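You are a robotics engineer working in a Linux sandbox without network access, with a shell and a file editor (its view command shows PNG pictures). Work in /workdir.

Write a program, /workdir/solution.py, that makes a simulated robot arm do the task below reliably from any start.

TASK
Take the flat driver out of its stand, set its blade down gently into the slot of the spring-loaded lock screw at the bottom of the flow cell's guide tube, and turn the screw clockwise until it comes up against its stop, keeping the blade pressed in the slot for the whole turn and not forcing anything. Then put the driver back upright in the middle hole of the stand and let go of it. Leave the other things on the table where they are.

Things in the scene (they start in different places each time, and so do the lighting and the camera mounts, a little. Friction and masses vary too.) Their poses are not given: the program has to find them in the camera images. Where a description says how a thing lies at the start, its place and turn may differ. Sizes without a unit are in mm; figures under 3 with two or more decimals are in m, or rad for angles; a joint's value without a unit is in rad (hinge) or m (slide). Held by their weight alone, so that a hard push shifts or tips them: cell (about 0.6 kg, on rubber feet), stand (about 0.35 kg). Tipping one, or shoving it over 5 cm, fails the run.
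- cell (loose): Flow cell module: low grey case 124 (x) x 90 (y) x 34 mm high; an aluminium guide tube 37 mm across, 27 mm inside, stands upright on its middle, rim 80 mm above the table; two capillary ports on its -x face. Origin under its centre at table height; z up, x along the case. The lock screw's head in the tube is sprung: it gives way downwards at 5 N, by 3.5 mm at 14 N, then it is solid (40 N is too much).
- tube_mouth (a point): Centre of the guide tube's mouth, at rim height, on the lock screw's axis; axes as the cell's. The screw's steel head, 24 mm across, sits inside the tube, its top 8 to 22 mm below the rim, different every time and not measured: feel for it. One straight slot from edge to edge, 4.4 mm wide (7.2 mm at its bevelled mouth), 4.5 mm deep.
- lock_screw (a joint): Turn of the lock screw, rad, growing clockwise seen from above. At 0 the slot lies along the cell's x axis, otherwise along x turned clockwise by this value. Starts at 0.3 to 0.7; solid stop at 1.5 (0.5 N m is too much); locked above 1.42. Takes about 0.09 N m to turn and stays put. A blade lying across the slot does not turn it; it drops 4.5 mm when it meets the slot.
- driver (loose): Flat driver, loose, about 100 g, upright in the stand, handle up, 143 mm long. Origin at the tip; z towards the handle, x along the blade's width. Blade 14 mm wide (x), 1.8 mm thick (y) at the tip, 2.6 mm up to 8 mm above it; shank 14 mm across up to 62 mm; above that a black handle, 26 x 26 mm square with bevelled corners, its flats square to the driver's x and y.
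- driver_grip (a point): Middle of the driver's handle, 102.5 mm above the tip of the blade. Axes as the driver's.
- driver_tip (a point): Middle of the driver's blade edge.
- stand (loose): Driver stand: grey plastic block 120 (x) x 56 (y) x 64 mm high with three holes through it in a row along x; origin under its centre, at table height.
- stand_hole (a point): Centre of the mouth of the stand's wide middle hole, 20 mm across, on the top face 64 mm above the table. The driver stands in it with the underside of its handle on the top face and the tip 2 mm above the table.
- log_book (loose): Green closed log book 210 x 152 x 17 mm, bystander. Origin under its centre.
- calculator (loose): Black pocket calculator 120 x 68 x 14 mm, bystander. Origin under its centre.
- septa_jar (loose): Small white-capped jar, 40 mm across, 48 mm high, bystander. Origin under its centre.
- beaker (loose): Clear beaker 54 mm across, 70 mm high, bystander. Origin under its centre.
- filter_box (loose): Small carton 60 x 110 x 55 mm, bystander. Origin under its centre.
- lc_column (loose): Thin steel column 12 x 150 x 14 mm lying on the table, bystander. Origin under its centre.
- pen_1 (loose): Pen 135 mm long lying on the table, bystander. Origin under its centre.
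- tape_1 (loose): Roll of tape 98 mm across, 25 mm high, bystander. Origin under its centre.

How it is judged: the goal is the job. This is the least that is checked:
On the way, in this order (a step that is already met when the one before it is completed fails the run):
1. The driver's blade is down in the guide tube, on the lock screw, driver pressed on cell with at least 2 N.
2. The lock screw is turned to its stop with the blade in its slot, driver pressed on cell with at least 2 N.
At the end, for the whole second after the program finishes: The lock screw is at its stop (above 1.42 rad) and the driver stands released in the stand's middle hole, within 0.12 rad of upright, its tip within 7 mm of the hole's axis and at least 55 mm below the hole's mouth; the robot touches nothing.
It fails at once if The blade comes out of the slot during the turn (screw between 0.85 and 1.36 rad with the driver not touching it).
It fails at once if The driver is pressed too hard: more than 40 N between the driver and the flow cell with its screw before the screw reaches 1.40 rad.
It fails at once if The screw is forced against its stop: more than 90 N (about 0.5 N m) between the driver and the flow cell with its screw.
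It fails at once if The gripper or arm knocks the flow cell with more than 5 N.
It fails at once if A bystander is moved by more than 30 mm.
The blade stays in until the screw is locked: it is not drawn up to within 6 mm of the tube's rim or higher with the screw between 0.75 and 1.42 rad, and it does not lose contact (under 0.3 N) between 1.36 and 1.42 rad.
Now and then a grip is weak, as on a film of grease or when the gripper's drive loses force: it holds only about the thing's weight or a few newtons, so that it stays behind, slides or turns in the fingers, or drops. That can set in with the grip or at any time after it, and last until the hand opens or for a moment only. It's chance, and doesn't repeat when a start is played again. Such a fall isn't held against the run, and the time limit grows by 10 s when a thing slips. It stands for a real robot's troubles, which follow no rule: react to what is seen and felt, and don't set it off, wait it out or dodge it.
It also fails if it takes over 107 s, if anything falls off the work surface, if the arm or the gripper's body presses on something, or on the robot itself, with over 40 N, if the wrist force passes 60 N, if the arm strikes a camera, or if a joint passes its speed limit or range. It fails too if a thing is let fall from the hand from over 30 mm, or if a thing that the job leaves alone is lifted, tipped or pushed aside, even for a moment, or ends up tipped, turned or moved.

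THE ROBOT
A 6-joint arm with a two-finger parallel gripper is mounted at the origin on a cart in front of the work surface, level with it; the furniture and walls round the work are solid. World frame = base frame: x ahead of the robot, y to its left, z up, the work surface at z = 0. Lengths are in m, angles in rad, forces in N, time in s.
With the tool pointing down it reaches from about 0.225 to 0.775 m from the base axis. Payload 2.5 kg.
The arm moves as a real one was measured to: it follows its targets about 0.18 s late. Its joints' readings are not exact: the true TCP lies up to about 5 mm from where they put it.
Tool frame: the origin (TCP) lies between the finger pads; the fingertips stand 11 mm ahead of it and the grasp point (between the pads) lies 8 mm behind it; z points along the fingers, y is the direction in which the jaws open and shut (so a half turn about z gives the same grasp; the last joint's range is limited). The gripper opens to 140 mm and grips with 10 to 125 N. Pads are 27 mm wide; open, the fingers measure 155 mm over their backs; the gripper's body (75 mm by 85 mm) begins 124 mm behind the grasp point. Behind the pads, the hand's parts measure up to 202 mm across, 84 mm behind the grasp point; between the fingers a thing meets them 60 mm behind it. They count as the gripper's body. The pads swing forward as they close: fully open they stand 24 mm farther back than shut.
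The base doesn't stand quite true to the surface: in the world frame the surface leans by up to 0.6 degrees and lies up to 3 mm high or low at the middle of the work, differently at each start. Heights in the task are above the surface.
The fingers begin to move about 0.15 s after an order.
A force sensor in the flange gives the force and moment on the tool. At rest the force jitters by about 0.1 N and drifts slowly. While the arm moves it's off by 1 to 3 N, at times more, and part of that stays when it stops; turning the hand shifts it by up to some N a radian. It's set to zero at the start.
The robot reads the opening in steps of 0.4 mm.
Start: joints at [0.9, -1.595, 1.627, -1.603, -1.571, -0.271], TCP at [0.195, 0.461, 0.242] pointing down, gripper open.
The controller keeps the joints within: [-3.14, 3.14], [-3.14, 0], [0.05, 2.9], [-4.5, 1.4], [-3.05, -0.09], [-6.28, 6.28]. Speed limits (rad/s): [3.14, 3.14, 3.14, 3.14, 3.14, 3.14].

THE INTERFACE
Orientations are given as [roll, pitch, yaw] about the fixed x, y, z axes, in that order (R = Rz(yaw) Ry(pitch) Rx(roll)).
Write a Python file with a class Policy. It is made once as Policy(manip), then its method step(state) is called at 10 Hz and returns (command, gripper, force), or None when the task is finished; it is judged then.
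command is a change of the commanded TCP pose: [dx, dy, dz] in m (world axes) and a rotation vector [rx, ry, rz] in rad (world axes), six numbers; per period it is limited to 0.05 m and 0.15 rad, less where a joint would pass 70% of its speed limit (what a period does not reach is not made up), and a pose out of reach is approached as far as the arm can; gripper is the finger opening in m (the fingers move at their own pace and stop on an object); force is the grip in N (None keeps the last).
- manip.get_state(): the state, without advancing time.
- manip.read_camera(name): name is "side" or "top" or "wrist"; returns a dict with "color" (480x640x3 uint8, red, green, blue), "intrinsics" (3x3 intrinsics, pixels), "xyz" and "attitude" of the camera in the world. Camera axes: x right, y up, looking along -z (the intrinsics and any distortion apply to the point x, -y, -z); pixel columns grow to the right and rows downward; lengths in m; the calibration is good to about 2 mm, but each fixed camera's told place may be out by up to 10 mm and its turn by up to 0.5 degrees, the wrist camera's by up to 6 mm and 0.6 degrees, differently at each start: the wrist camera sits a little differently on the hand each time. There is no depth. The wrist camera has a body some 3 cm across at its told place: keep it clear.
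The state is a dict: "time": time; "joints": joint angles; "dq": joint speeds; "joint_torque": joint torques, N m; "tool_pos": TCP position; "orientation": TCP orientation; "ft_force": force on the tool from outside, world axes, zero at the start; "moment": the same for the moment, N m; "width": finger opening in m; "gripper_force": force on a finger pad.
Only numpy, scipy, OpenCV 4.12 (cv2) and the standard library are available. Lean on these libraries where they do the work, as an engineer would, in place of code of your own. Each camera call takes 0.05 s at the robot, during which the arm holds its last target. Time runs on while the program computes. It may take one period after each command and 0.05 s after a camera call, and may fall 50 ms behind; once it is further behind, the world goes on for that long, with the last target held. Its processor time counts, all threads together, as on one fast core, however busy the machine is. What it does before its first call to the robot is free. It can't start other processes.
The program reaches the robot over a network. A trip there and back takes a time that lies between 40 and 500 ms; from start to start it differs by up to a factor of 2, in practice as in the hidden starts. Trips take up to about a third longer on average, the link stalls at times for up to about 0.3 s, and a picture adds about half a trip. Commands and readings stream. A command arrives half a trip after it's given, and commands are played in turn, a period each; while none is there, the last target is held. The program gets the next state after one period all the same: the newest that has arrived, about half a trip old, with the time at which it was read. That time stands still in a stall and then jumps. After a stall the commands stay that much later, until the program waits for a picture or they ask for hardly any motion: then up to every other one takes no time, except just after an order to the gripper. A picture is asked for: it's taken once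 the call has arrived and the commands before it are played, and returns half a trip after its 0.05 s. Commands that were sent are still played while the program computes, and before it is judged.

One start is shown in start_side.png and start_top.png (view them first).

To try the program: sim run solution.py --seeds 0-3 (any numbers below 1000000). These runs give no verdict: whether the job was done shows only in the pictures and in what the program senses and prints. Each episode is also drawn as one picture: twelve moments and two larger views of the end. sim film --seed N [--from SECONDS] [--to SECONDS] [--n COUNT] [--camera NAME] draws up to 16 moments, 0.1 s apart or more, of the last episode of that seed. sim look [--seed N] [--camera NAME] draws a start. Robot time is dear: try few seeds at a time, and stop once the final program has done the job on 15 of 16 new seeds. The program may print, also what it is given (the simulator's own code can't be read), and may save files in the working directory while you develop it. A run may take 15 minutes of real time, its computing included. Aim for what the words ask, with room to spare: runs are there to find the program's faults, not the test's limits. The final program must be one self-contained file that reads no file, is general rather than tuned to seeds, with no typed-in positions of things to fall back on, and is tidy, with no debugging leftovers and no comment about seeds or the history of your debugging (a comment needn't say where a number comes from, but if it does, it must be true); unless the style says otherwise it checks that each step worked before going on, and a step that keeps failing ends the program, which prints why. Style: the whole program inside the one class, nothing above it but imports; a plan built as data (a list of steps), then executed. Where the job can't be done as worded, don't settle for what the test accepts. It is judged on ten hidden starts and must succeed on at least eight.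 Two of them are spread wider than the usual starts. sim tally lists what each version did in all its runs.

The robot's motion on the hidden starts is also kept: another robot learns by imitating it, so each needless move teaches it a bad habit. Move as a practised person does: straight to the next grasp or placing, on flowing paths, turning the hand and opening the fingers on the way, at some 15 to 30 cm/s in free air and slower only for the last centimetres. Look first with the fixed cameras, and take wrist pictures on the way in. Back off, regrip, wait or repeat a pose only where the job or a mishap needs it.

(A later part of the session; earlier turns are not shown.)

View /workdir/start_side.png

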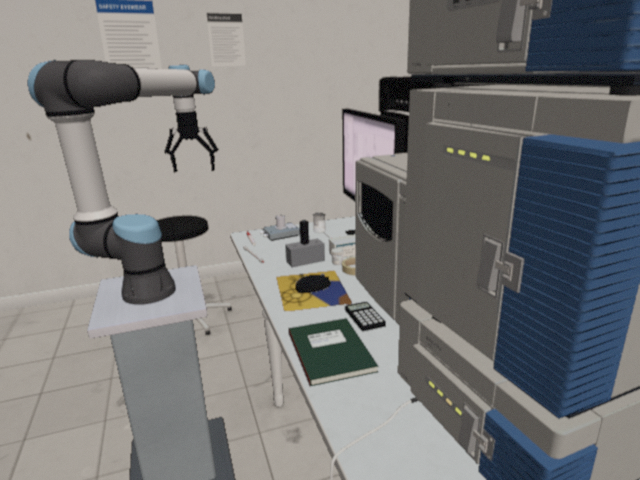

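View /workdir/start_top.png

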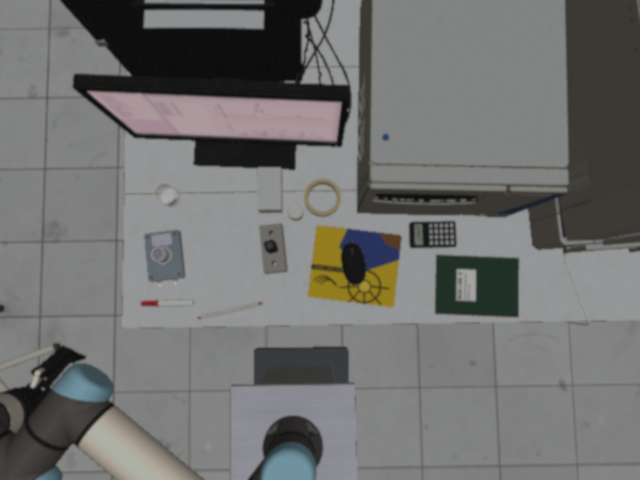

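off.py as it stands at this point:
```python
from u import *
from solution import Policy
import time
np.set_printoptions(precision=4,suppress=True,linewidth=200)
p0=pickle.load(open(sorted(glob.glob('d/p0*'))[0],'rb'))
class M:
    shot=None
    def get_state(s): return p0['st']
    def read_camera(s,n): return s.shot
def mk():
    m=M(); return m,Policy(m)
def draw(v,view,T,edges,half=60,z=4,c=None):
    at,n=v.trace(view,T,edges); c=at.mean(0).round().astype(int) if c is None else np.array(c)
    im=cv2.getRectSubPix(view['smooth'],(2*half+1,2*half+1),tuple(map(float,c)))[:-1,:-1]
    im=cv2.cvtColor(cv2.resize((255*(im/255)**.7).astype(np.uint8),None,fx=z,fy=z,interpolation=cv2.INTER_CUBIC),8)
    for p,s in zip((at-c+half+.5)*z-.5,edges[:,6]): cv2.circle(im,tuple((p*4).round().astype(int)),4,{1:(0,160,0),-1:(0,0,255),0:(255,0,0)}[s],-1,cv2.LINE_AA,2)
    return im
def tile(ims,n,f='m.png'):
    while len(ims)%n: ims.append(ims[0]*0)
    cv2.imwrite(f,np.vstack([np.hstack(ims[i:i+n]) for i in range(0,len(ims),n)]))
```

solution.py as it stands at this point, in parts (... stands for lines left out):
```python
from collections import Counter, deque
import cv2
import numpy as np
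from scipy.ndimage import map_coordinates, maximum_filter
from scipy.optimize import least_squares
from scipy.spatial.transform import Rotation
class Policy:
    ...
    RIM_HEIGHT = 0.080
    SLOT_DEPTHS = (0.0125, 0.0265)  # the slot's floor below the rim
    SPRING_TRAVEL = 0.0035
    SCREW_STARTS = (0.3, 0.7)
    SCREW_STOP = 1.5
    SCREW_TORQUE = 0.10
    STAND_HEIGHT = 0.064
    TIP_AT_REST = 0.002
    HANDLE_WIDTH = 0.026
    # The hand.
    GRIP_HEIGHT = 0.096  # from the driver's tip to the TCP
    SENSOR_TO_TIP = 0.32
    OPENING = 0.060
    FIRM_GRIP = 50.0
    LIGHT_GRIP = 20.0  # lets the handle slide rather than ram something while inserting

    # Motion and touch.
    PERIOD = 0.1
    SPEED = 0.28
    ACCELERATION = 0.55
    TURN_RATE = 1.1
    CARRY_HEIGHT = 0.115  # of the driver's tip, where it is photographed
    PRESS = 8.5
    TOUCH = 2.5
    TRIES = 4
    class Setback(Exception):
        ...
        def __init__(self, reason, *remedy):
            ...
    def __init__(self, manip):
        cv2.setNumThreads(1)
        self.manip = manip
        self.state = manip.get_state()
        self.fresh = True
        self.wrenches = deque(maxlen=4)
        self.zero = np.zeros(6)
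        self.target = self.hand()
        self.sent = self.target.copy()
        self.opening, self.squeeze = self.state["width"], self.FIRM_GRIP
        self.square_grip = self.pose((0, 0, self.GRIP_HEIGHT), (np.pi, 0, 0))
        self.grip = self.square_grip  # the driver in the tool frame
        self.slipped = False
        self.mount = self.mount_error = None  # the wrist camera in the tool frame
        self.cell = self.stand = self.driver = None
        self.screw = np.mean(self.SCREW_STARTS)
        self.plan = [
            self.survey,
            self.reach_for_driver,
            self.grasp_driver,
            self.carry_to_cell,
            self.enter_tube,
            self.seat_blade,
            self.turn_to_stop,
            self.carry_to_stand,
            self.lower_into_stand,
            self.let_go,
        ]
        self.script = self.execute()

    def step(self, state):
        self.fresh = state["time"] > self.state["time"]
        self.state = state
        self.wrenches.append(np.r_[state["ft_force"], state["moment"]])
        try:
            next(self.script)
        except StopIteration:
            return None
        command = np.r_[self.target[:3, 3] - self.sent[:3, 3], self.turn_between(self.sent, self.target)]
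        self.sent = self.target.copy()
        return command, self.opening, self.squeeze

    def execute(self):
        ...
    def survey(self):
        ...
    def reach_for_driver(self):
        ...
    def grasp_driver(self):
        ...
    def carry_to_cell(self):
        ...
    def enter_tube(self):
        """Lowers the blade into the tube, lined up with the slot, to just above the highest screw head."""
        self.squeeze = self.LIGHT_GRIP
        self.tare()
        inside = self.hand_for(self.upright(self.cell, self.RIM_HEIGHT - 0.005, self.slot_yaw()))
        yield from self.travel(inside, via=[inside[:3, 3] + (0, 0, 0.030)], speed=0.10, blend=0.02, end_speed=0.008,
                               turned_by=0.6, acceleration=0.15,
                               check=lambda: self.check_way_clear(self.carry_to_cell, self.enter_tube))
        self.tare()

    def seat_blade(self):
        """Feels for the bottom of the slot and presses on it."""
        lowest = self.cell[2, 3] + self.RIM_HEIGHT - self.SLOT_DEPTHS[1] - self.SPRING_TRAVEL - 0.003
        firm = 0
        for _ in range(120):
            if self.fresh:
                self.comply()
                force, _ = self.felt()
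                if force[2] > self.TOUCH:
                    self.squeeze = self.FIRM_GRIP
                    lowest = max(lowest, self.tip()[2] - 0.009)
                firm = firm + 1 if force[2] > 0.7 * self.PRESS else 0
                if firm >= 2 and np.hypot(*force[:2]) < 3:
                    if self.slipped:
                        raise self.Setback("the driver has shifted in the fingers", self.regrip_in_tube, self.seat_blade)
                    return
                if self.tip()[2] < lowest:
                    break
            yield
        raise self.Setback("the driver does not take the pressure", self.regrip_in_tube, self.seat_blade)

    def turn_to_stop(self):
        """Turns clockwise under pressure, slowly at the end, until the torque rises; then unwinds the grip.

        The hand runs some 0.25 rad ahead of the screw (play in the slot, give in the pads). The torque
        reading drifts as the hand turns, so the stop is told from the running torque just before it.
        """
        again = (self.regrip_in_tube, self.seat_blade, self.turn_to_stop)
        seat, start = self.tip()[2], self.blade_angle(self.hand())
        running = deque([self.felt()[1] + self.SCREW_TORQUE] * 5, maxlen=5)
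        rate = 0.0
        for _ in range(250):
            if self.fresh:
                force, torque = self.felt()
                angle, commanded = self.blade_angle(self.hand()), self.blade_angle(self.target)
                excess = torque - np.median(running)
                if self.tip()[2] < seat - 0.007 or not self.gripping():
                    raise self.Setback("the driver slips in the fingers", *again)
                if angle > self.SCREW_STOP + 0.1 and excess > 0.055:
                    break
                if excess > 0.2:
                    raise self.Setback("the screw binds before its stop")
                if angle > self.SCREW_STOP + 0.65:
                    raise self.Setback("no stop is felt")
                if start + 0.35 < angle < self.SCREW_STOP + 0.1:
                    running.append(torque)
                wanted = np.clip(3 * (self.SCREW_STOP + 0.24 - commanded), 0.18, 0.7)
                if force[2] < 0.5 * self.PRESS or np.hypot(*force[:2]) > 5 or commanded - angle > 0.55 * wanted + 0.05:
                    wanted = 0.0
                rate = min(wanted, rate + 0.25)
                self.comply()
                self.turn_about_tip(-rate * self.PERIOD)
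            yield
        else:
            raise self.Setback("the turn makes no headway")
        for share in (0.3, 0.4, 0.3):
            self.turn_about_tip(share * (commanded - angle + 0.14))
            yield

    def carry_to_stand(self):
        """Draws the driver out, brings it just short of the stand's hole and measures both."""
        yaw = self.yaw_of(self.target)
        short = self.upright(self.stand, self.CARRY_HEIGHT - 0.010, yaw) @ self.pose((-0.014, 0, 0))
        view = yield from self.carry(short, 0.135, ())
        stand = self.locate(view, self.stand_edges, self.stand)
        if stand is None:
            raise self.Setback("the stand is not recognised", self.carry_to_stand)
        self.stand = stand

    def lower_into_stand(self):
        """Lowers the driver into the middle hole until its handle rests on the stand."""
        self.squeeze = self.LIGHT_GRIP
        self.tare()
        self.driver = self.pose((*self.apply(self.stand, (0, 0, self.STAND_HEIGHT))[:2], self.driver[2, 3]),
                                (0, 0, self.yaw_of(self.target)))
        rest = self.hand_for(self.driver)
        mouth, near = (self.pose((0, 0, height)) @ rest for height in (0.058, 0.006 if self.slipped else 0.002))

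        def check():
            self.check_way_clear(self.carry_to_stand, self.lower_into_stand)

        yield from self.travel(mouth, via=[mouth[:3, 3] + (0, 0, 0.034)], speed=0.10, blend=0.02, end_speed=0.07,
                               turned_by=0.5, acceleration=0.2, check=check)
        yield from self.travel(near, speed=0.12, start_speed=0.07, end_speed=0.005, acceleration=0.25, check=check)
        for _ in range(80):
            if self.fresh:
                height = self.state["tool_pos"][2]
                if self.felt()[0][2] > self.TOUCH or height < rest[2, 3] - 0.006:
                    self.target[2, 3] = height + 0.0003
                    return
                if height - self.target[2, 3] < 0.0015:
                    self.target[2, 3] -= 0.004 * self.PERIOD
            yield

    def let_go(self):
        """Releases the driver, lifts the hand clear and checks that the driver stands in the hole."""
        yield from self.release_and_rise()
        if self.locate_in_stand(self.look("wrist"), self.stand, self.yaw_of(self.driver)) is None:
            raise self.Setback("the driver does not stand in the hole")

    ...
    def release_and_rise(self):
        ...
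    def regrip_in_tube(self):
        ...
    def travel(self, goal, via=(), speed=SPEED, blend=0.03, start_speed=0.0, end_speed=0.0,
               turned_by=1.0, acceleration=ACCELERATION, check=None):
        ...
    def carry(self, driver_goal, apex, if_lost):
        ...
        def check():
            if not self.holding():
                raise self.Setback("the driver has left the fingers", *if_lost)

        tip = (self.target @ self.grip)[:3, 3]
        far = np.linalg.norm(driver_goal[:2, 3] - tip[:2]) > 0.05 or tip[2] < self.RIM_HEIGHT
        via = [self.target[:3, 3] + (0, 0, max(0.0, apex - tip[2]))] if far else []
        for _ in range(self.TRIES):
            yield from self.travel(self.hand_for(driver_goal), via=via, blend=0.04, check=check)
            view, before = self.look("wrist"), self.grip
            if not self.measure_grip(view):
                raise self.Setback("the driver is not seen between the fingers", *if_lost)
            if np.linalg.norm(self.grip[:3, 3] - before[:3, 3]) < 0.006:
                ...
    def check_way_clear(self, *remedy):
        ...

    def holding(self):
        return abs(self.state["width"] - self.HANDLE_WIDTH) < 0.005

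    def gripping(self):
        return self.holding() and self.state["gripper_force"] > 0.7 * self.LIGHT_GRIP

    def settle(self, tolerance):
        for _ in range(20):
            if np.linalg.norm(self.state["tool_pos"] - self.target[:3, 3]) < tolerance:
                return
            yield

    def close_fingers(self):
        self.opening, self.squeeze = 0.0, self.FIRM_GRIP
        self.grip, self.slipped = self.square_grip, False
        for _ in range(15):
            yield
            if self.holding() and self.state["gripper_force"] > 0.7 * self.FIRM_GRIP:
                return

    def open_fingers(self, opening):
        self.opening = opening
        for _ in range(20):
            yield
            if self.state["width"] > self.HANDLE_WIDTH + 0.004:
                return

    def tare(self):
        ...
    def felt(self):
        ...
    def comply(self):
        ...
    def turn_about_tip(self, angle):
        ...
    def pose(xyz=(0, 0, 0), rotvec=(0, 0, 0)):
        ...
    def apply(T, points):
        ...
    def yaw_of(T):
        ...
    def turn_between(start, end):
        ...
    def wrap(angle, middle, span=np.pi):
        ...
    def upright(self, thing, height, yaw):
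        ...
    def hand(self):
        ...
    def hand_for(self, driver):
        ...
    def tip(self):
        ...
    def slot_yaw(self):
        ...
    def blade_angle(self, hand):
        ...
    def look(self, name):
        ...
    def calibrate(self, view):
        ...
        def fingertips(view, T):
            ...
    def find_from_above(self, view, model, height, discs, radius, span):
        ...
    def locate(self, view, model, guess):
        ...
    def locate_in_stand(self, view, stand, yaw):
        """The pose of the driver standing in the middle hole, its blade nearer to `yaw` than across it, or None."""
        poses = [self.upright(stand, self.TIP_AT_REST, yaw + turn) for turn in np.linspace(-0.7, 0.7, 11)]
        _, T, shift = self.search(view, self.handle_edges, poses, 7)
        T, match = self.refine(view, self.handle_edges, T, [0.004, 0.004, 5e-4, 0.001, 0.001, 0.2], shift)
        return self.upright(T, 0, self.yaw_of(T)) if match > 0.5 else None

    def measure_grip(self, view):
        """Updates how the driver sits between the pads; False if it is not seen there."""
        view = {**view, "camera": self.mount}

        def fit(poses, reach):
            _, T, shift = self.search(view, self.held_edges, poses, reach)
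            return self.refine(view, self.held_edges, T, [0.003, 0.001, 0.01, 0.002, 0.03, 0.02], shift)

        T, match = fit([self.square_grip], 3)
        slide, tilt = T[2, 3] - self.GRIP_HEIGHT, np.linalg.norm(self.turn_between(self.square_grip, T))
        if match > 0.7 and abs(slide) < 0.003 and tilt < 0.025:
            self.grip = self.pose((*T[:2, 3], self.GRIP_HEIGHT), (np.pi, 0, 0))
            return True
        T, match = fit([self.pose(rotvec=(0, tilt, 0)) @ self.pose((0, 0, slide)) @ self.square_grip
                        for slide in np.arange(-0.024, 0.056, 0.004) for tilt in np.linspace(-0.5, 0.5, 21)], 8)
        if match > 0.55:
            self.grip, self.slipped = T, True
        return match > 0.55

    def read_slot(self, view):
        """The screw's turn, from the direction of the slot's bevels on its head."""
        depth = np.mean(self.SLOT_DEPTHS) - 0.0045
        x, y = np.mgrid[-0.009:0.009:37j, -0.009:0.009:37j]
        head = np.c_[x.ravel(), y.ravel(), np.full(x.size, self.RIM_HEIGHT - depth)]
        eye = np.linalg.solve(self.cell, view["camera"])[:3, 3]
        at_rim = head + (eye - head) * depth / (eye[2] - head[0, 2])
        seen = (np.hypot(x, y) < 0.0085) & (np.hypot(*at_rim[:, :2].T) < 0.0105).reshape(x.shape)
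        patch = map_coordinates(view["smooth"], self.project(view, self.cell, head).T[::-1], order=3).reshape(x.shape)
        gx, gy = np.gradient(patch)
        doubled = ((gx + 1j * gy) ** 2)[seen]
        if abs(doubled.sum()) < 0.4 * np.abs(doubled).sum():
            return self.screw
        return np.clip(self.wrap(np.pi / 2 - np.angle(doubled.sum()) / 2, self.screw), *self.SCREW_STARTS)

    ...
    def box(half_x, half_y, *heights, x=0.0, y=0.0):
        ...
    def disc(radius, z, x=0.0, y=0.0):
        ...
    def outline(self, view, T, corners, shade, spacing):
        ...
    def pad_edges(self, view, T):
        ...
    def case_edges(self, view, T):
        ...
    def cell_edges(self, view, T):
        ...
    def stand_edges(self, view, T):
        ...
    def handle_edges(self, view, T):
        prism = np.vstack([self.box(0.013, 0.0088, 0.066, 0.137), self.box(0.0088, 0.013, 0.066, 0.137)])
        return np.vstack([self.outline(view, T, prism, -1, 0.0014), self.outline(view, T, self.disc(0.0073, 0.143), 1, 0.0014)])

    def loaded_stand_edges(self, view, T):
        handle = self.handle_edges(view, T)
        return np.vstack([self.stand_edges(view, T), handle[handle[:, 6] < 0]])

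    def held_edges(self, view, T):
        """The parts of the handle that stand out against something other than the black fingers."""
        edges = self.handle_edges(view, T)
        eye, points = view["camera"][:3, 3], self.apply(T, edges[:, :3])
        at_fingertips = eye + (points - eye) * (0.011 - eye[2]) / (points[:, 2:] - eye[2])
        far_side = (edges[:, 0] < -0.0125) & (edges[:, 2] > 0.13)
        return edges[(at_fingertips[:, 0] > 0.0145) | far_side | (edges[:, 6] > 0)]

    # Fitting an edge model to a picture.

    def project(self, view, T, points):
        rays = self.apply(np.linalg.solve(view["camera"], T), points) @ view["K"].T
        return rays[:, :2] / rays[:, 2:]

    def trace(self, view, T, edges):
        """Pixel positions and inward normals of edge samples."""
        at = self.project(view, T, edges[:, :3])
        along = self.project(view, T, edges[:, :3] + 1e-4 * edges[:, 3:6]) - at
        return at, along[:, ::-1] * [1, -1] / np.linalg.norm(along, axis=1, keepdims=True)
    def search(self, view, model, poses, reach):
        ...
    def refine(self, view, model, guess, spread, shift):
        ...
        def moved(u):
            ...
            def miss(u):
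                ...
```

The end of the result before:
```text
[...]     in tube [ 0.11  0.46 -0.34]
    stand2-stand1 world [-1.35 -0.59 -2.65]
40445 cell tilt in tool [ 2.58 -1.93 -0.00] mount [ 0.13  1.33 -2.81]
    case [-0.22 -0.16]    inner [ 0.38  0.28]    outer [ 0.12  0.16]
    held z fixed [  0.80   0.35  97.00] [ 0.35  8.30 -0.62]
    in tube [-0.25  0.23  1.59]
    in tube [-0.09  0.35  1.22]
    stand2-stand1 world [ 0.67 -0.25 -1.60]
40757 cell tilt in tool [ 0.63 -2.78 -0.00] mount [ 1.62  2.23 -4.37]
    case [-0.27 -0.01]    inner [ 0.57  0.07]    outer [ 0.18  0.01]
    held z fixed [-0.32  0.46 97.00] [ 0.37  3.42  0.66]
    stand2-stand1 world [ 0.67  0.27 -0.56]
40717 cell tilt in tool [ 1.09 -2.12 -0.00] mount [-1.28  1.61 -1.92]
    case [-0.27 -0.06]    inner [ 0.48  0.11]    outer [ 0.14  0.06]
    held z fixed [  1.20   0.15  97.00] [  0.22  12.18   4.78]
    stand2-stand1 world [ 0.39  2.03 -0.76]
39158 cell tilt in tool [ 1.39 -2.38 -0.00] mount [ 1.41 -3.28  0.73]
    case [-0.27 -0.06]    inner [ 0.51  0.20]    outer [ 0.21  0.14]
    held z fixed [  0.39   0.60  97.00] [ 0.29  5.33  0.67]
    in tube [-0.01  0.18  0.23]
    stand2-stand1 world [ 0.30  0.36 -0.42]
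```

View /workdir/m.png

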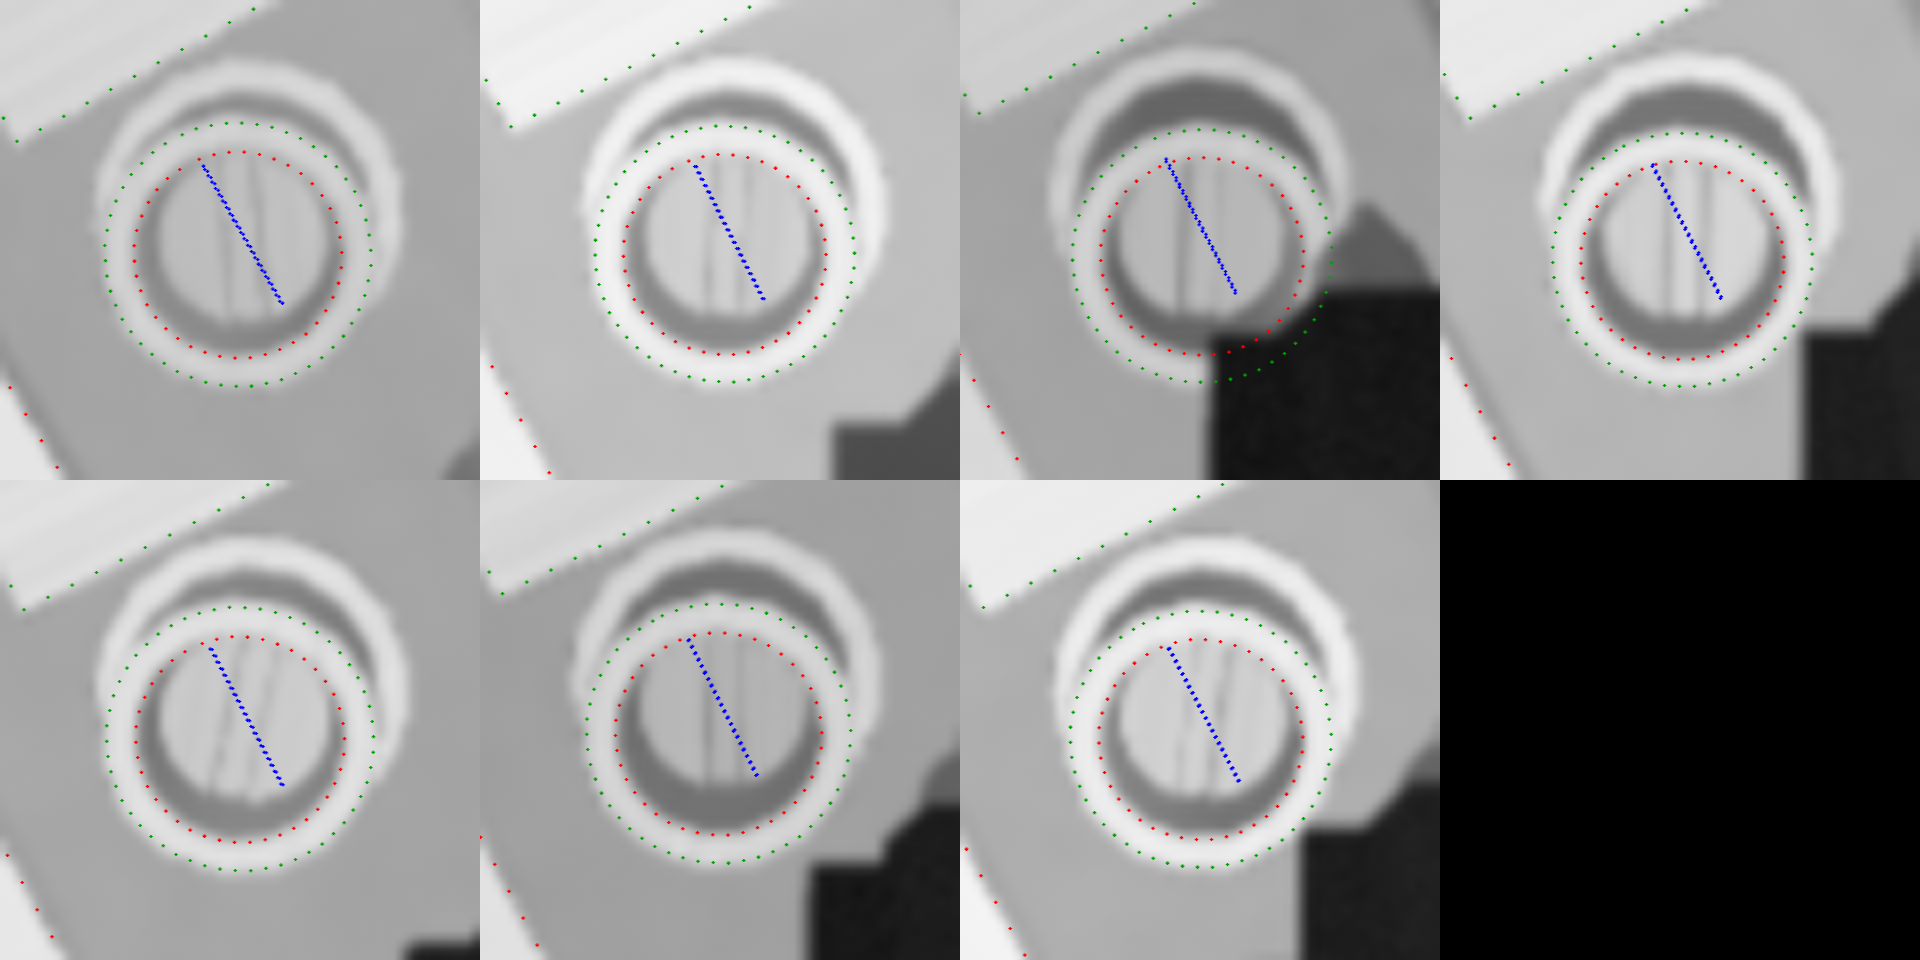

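```bash
cd /workdir; cat > t8.py <<'E'
from off import *
import os
m,P=mk(); out=[]
for f in sorted(glob.glob('d/r_*')+glob.glob('old/r_4*'),key=os.path.getmtime):
    L,pics,fits,screw=pickle.load(open(f,'rb'))
    m.shot=pics[1][1]; P.mount_error=None; P.calibrate(P.look('wrist'))
    H=[x for x in fits if x[1]=='held_edges']
    for k,_,T,*_ in (H[0],H[-1]):
        m.shot=pics[k][1]; v=dict(P.look('wrist'),camera=P.mount); v['smooth']=m.shot['color'].mean(2).astype(np.float32)
        e=np.vstack([P.held_edges(v,T),P.outline(v,T,np.vstack([P.box(.007,.0009,0),P.box(.007,.0013,.008),P.disc(.007,.02),P.disc(.007,.06)]),0,.001)])
        im=draw(P,v,T,e,20,12,P.project(v,T,[[0,0,0]])[0].round().astype(int)+[3,0]); cv2.putText(im,f[-15:-10],(5,20),0,.7,(0,0,255),2); out.append(im)
tile(out,4)
E
python3 t8.py
```

View /workdir/m.png

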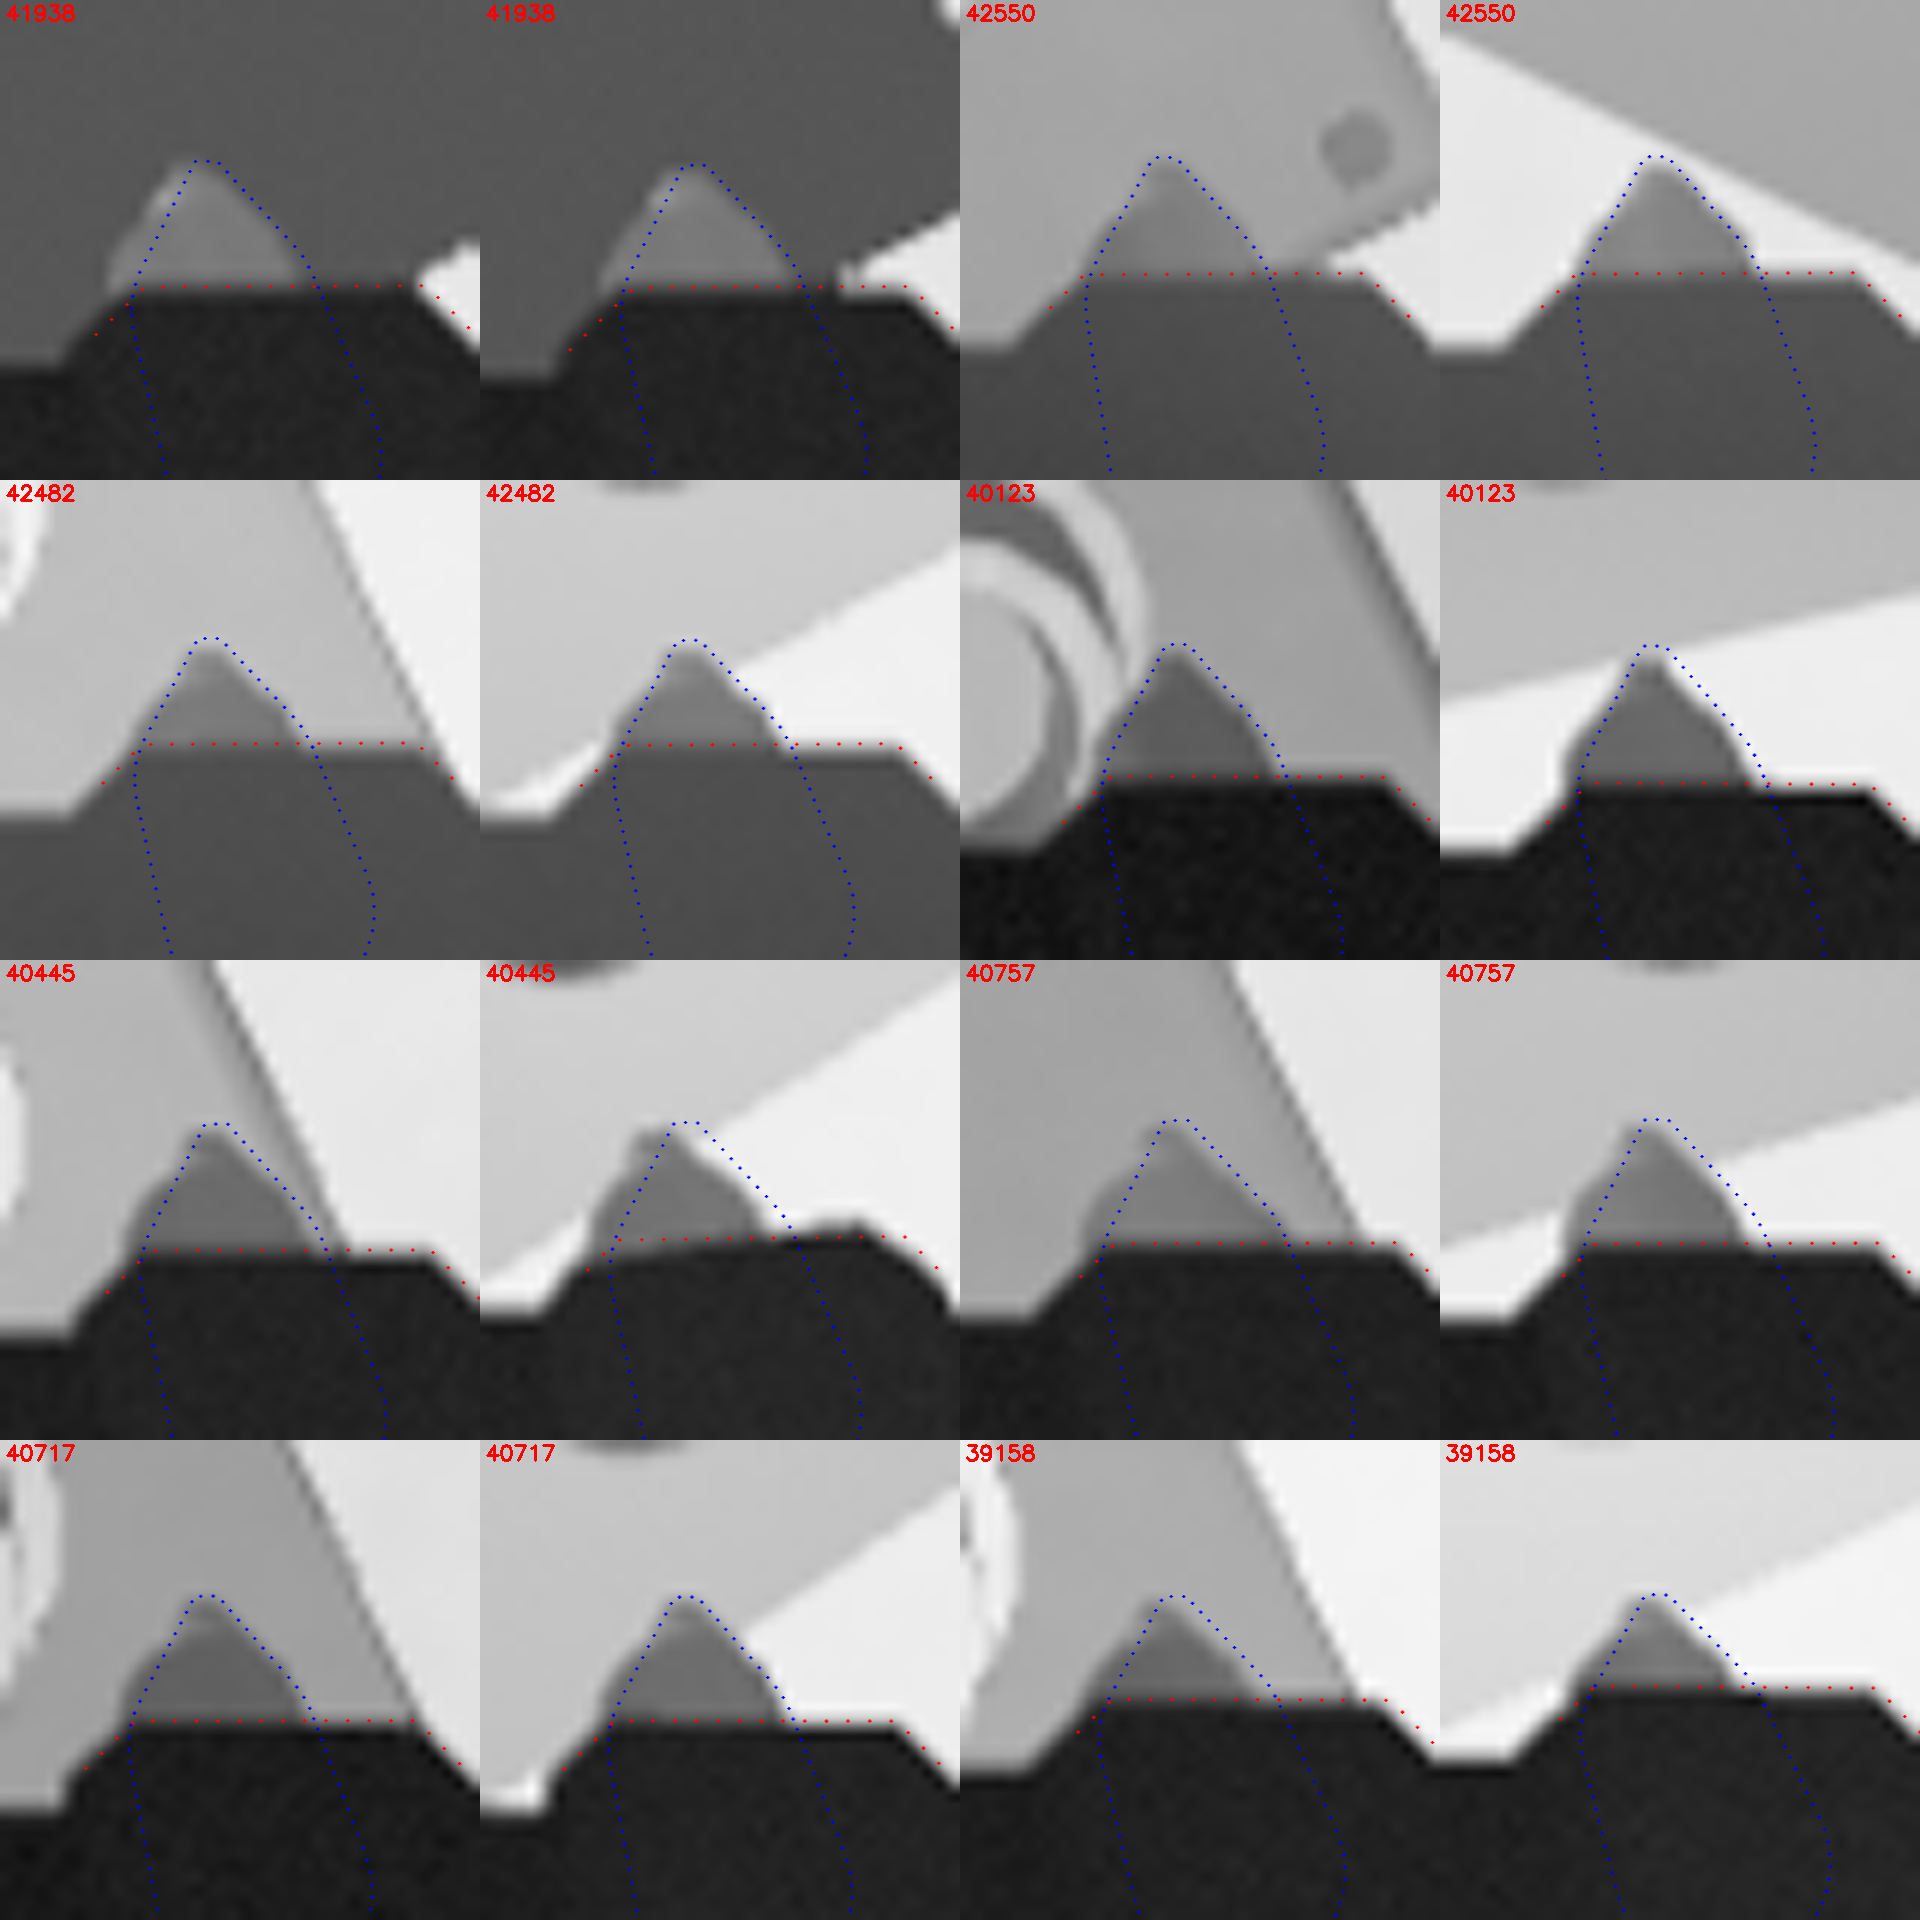

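```bash
cd /workdir; python3 - <<'E'
s=open('solution.py').read()
def rep(a,b,new):
    global s
    i=s.index(a); j=s.index(b,i); s=s[:i]+new+s[j:]
def sub(a,b,n=1):
    global s
    assert s.count(a)==n,(a,s.count(a)); s=s.replace(a,b)
rep('    FIRM_GRIP','\n    # Motion and touch','    GRIP_FORCE = 50.0\n')
sub('self.opening, self.squeeze = self.state["width"], self.FIRM_GRIP','self.opening = self.state["width"]')
sub('self.opening, self.squeeze\n','self.opening, self.GRIP_FORCE\n')
sub('        self.slipped = False\n','')
sub('        self.squeeze = self.LIGHT_GRIP\n','',2)
sub('                    self.squeeze = self.FIRM_GRIP\n','')
sub('0.7 * self.LIGHT_GRIP','0.5 * self.GRIP_FORCE')
rep('    def close_fingers','    def open_fingers','''    def close_fingers(self):
        self.opening, self.grip = 0.0, self.square_grip
        for _ in range(15):
            yield
            if self.gripping():
                return

''')
sub('self.SPRING_TRAVEL - 0.003','self.SPRING_TRAVEL - 0.005')
sub('if self.slipped:\n','if self.askew():\n')
sub('''    def settle(''','''    def askew(self):
        """Whether the driver has slid or tilted too far in the fingers to turn the screw with."""
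        slide = self.grip[2, 3] - self.GRIP_HEIGHT
        return abs(slide) > 0.012 or np.linalg.norm(self.turn_between(self.square_grip, self.grip)) > 0.04

    def settle(''')
sub("again = (self.regrip_in_tube, self.seat_blade, self.turn_to_stop)","again = (self.unwind, self.regrip_in_tube, self.seat_blade, self.turn_to_stop)")
sub("until the torque rises; then unwinds the grip.","until the torque rises.")
sub("excess > 0.055:\n                    break","excess > 0.055:\n                    return")
rep('        else:\n            raise self.Setback("the turn makes','    def carry_to_stand','''        raise self.Setback("the turn makes no headway")

    def unwind(self):
        """Takes the twist off the blade by turning back within the slot's play."""
        back = self.blade_angle(self.target) - self.blade_angle(self.hand()) + 0.13
        for share in (0.3, 0.4, 0.3):
            self.turn_about_tip(share * back)
            yield

''')
sub("            self.turn_to_stop,\n            self.carry","            self.turn_to_stop,\n            self.unwind,\n            self.carry")
rep('        self.driver = self.pose((*self.apply','    def let_go','''        self.driver = self.upright(self.stand, self.TIP_AT_REST, self.yaw_of(self.target))
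        rest = self.hand_for(self.driver)
        mouth, near = (self.pose((0, 0, height)) @ rest for height in (0.058, 0.001))

        def check():
            self.check_way_clear(self.carry_to_stand, self.lower_into_stand)

        yield from self.travel(mouth, via=[mouth[:3, 3] + (0, 0, 0.034)], speed=0.10, blend=0.02, end_speed=0.07,
                               turned_by=0.5, acceleration=0.2, check=check)
        yield from self.travel(near, speed=0.12, start_speed=0.07, end_speed=0.005, acceleration=0.25, check=check)
        for _ in range(80):
            if self.fresh:
                height = self.state["tool_pos"][2]
                if self.felt()[0][2] > self.TOUCH and height < rest[2, 3] + 0.005 or height < rest[2, 3] - 0.007:
                    self.target[2, 3] = height + 0.0005
                    return
                if height - self.target[2, 3] < 0.0012:
                    self.target[2, 3] -= 0.003 * self.PERIOD
            yield
        raise self.Setback("the driver does not go down the hole", self.carry_to_stand, self.lower_into_stand)

''')
sub("before[:3, 3]) < 0.006","before[:3, 3]) < 0.008")
rep('    def measure_grip','    def read_slot','''    def measure_grip(self, view):
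        """Updates how the driver sits between the pads; False if it is not seen there."""
        view = {**view, "camera": self.mount}

        def fit(poses, reach):
            _, T, shift = self.search(view, self.held_edges, poses, reach)
            return self.refine(view, self.held_edges, T, [0.003, 0.002, 0.01, 0.01, 0.03, 0.05], shift)

        T, match = fit([self.grip], 4)
        if match < 0.7:
            T, match = fit([self.pose(rotvec=(0, tilt, 0)) @ self.pose((0, 0, slide)) @ self.square_grip
                            for slide in np.arange(-0.024, 0.056, 0.004) for tilt in np.linspace(-0.5, 0.5, 21)], 8)
        if match < 0.5:
            return False
        tilt = self.turn_between(self.square_grip, T)[1]
        self.grip = self.pose(rotvec=(0, tilt if abs(tilt) > 0.025 else 0, 0)) @ self.square_grip
        self.grip[:3, 3] = T[:3, 3]
        return True

''')
rep('    def held_edges','    # Fitting an edge','''    def held_edges(self, view, T):
        """What shows of the gripped driver: cap, both ends of the handle and the blade peeping out below it."""
        def sight_lines(eye, points, z):
            return eye + (points - eye) * (z - eye[2]) / (points[:, 2:] - eye[2])

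        handle = self.handle_edges(view, T)
        past_pads = sight_lines(view["camera"][:3, 3], self.apply(T, handle[:, :3]), 0.011)[:, 0] > 0.0145
        far_side = (handle[:, 0] < -0.0125) & (handle[:, 2] > 0.13)
        steel = np.vstack([self.box(0.007, 0.0008, 0.002), self.disc(0.0066, 0.020), self.disc(0.0066, 0.062)])
        blade = self.outline(view, T, steel, 0, 0.0007)
        past_handle = sight_lines(np.linalg.solve(T, view["camera"])[:3, 3], blade[:, :3], 0.066)[:, 0] > 0.014
        return np.vstack([handle[past_pads | far_side | (handle[:, 6] > 0)], blade[past_handle]])

''')
open('solution.py','w').write(s)
E
cat > t8.py <<'E'
from off import *
import os
m,P=mk(); out=[]; o=P.refine; R=[]
def rf(*a):
    r=o(*a); R.append(r); return r
P.refine=rf
for f in sorted(glob.glob('d/r_*')+glob.glob('old/r_4*'),key=os.path.getmtime):
    L,pics,fits,screw=pickle.load(open(f,'rb'))
    m.shot=pics[1][1]; P.mount_error=None; P.calibrate(P.look('wrist'))
    H=[x for x in fits if x[1]=='held_edges']
    for k,_,T,*_ in (H[0],H[-1]):
        m.shot=pics[k][1]; v=dict(P.look('wrist'),camera=P.mount); P.grip=P.square_grip; R.clear(); P.measure_grip(v); T=R[-1][0]
        print(f[-15:-10],(T[:3,3]*1000).round(1),P.turn_between(P.square_grip,T).round(3),[round(float(r[1]),2) for r in R])
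        im=draw(P,v,T,P.held_edges(v,T),20,12,P.project(v,T,[[0,0,0]])[0].round().astype(int)+[3,0]); cv2.putText(im,f[-15:-10],(5,20),0,.7,(0,0,255),2); out.append(im)
tile(out,4)
E
python3 t8.py
```

View /workdir/m.png

```text
41938 [ 0.4 -1.  98.1] [0.013 0.01  0.001] [0.88]
41938 [  0.2  -0.7 102.5] [ 0.011  0.012 -0.001] [0.87]
42550 [-0.5  0.2 97.3] [ 0.001 -0.001  0.001] [0.96]
42550 [-0.5  0.1 96.9] [ 0.001 -0.002  0.001] [0.92]
42482 [-0.7  0.1 99.1] [ 0.003  0.002 -0.002] [0.93]
42482 [-0.6 -0.  98.8] [ 0.004  0.002 -0.003] [0.93]
40123 [ -0.1  -0.4 100.4] [ 0.006  0.014 -0.008] [0.9]
40123 [ 0.6 -0.3 95.4] [0.007 0.014 0.002] [0.85]
40445 [  0.9  -0.2 100.1] [0.007 0.019 0.001] [0.93]
40445 [ 0.  -1.2 96.3] [ 0.015  0.006 -0.109] [0.94]
40757 [-0.1 -0.5 97.5] [0.008 0.007 0.002] [0.89]
40757 [-0.1 -0.7 97.9] [0.009 0.008 0.   ] [0.92]
40717 [ 1.6 -0.1 98. ] [0.003 0.018 0.011] [0.93]
40717 [ 1.7 -0.3 97.7] [0.004 0.018 0.015] [0.93]
39158 [ 0.4 -0.8 97.9] [ 0.011  0.008 -0.   ] [0.95]
39158 [ 0.4 -0.5 94.6] [ 0.009 -0.005  0.008] [0.92]
```

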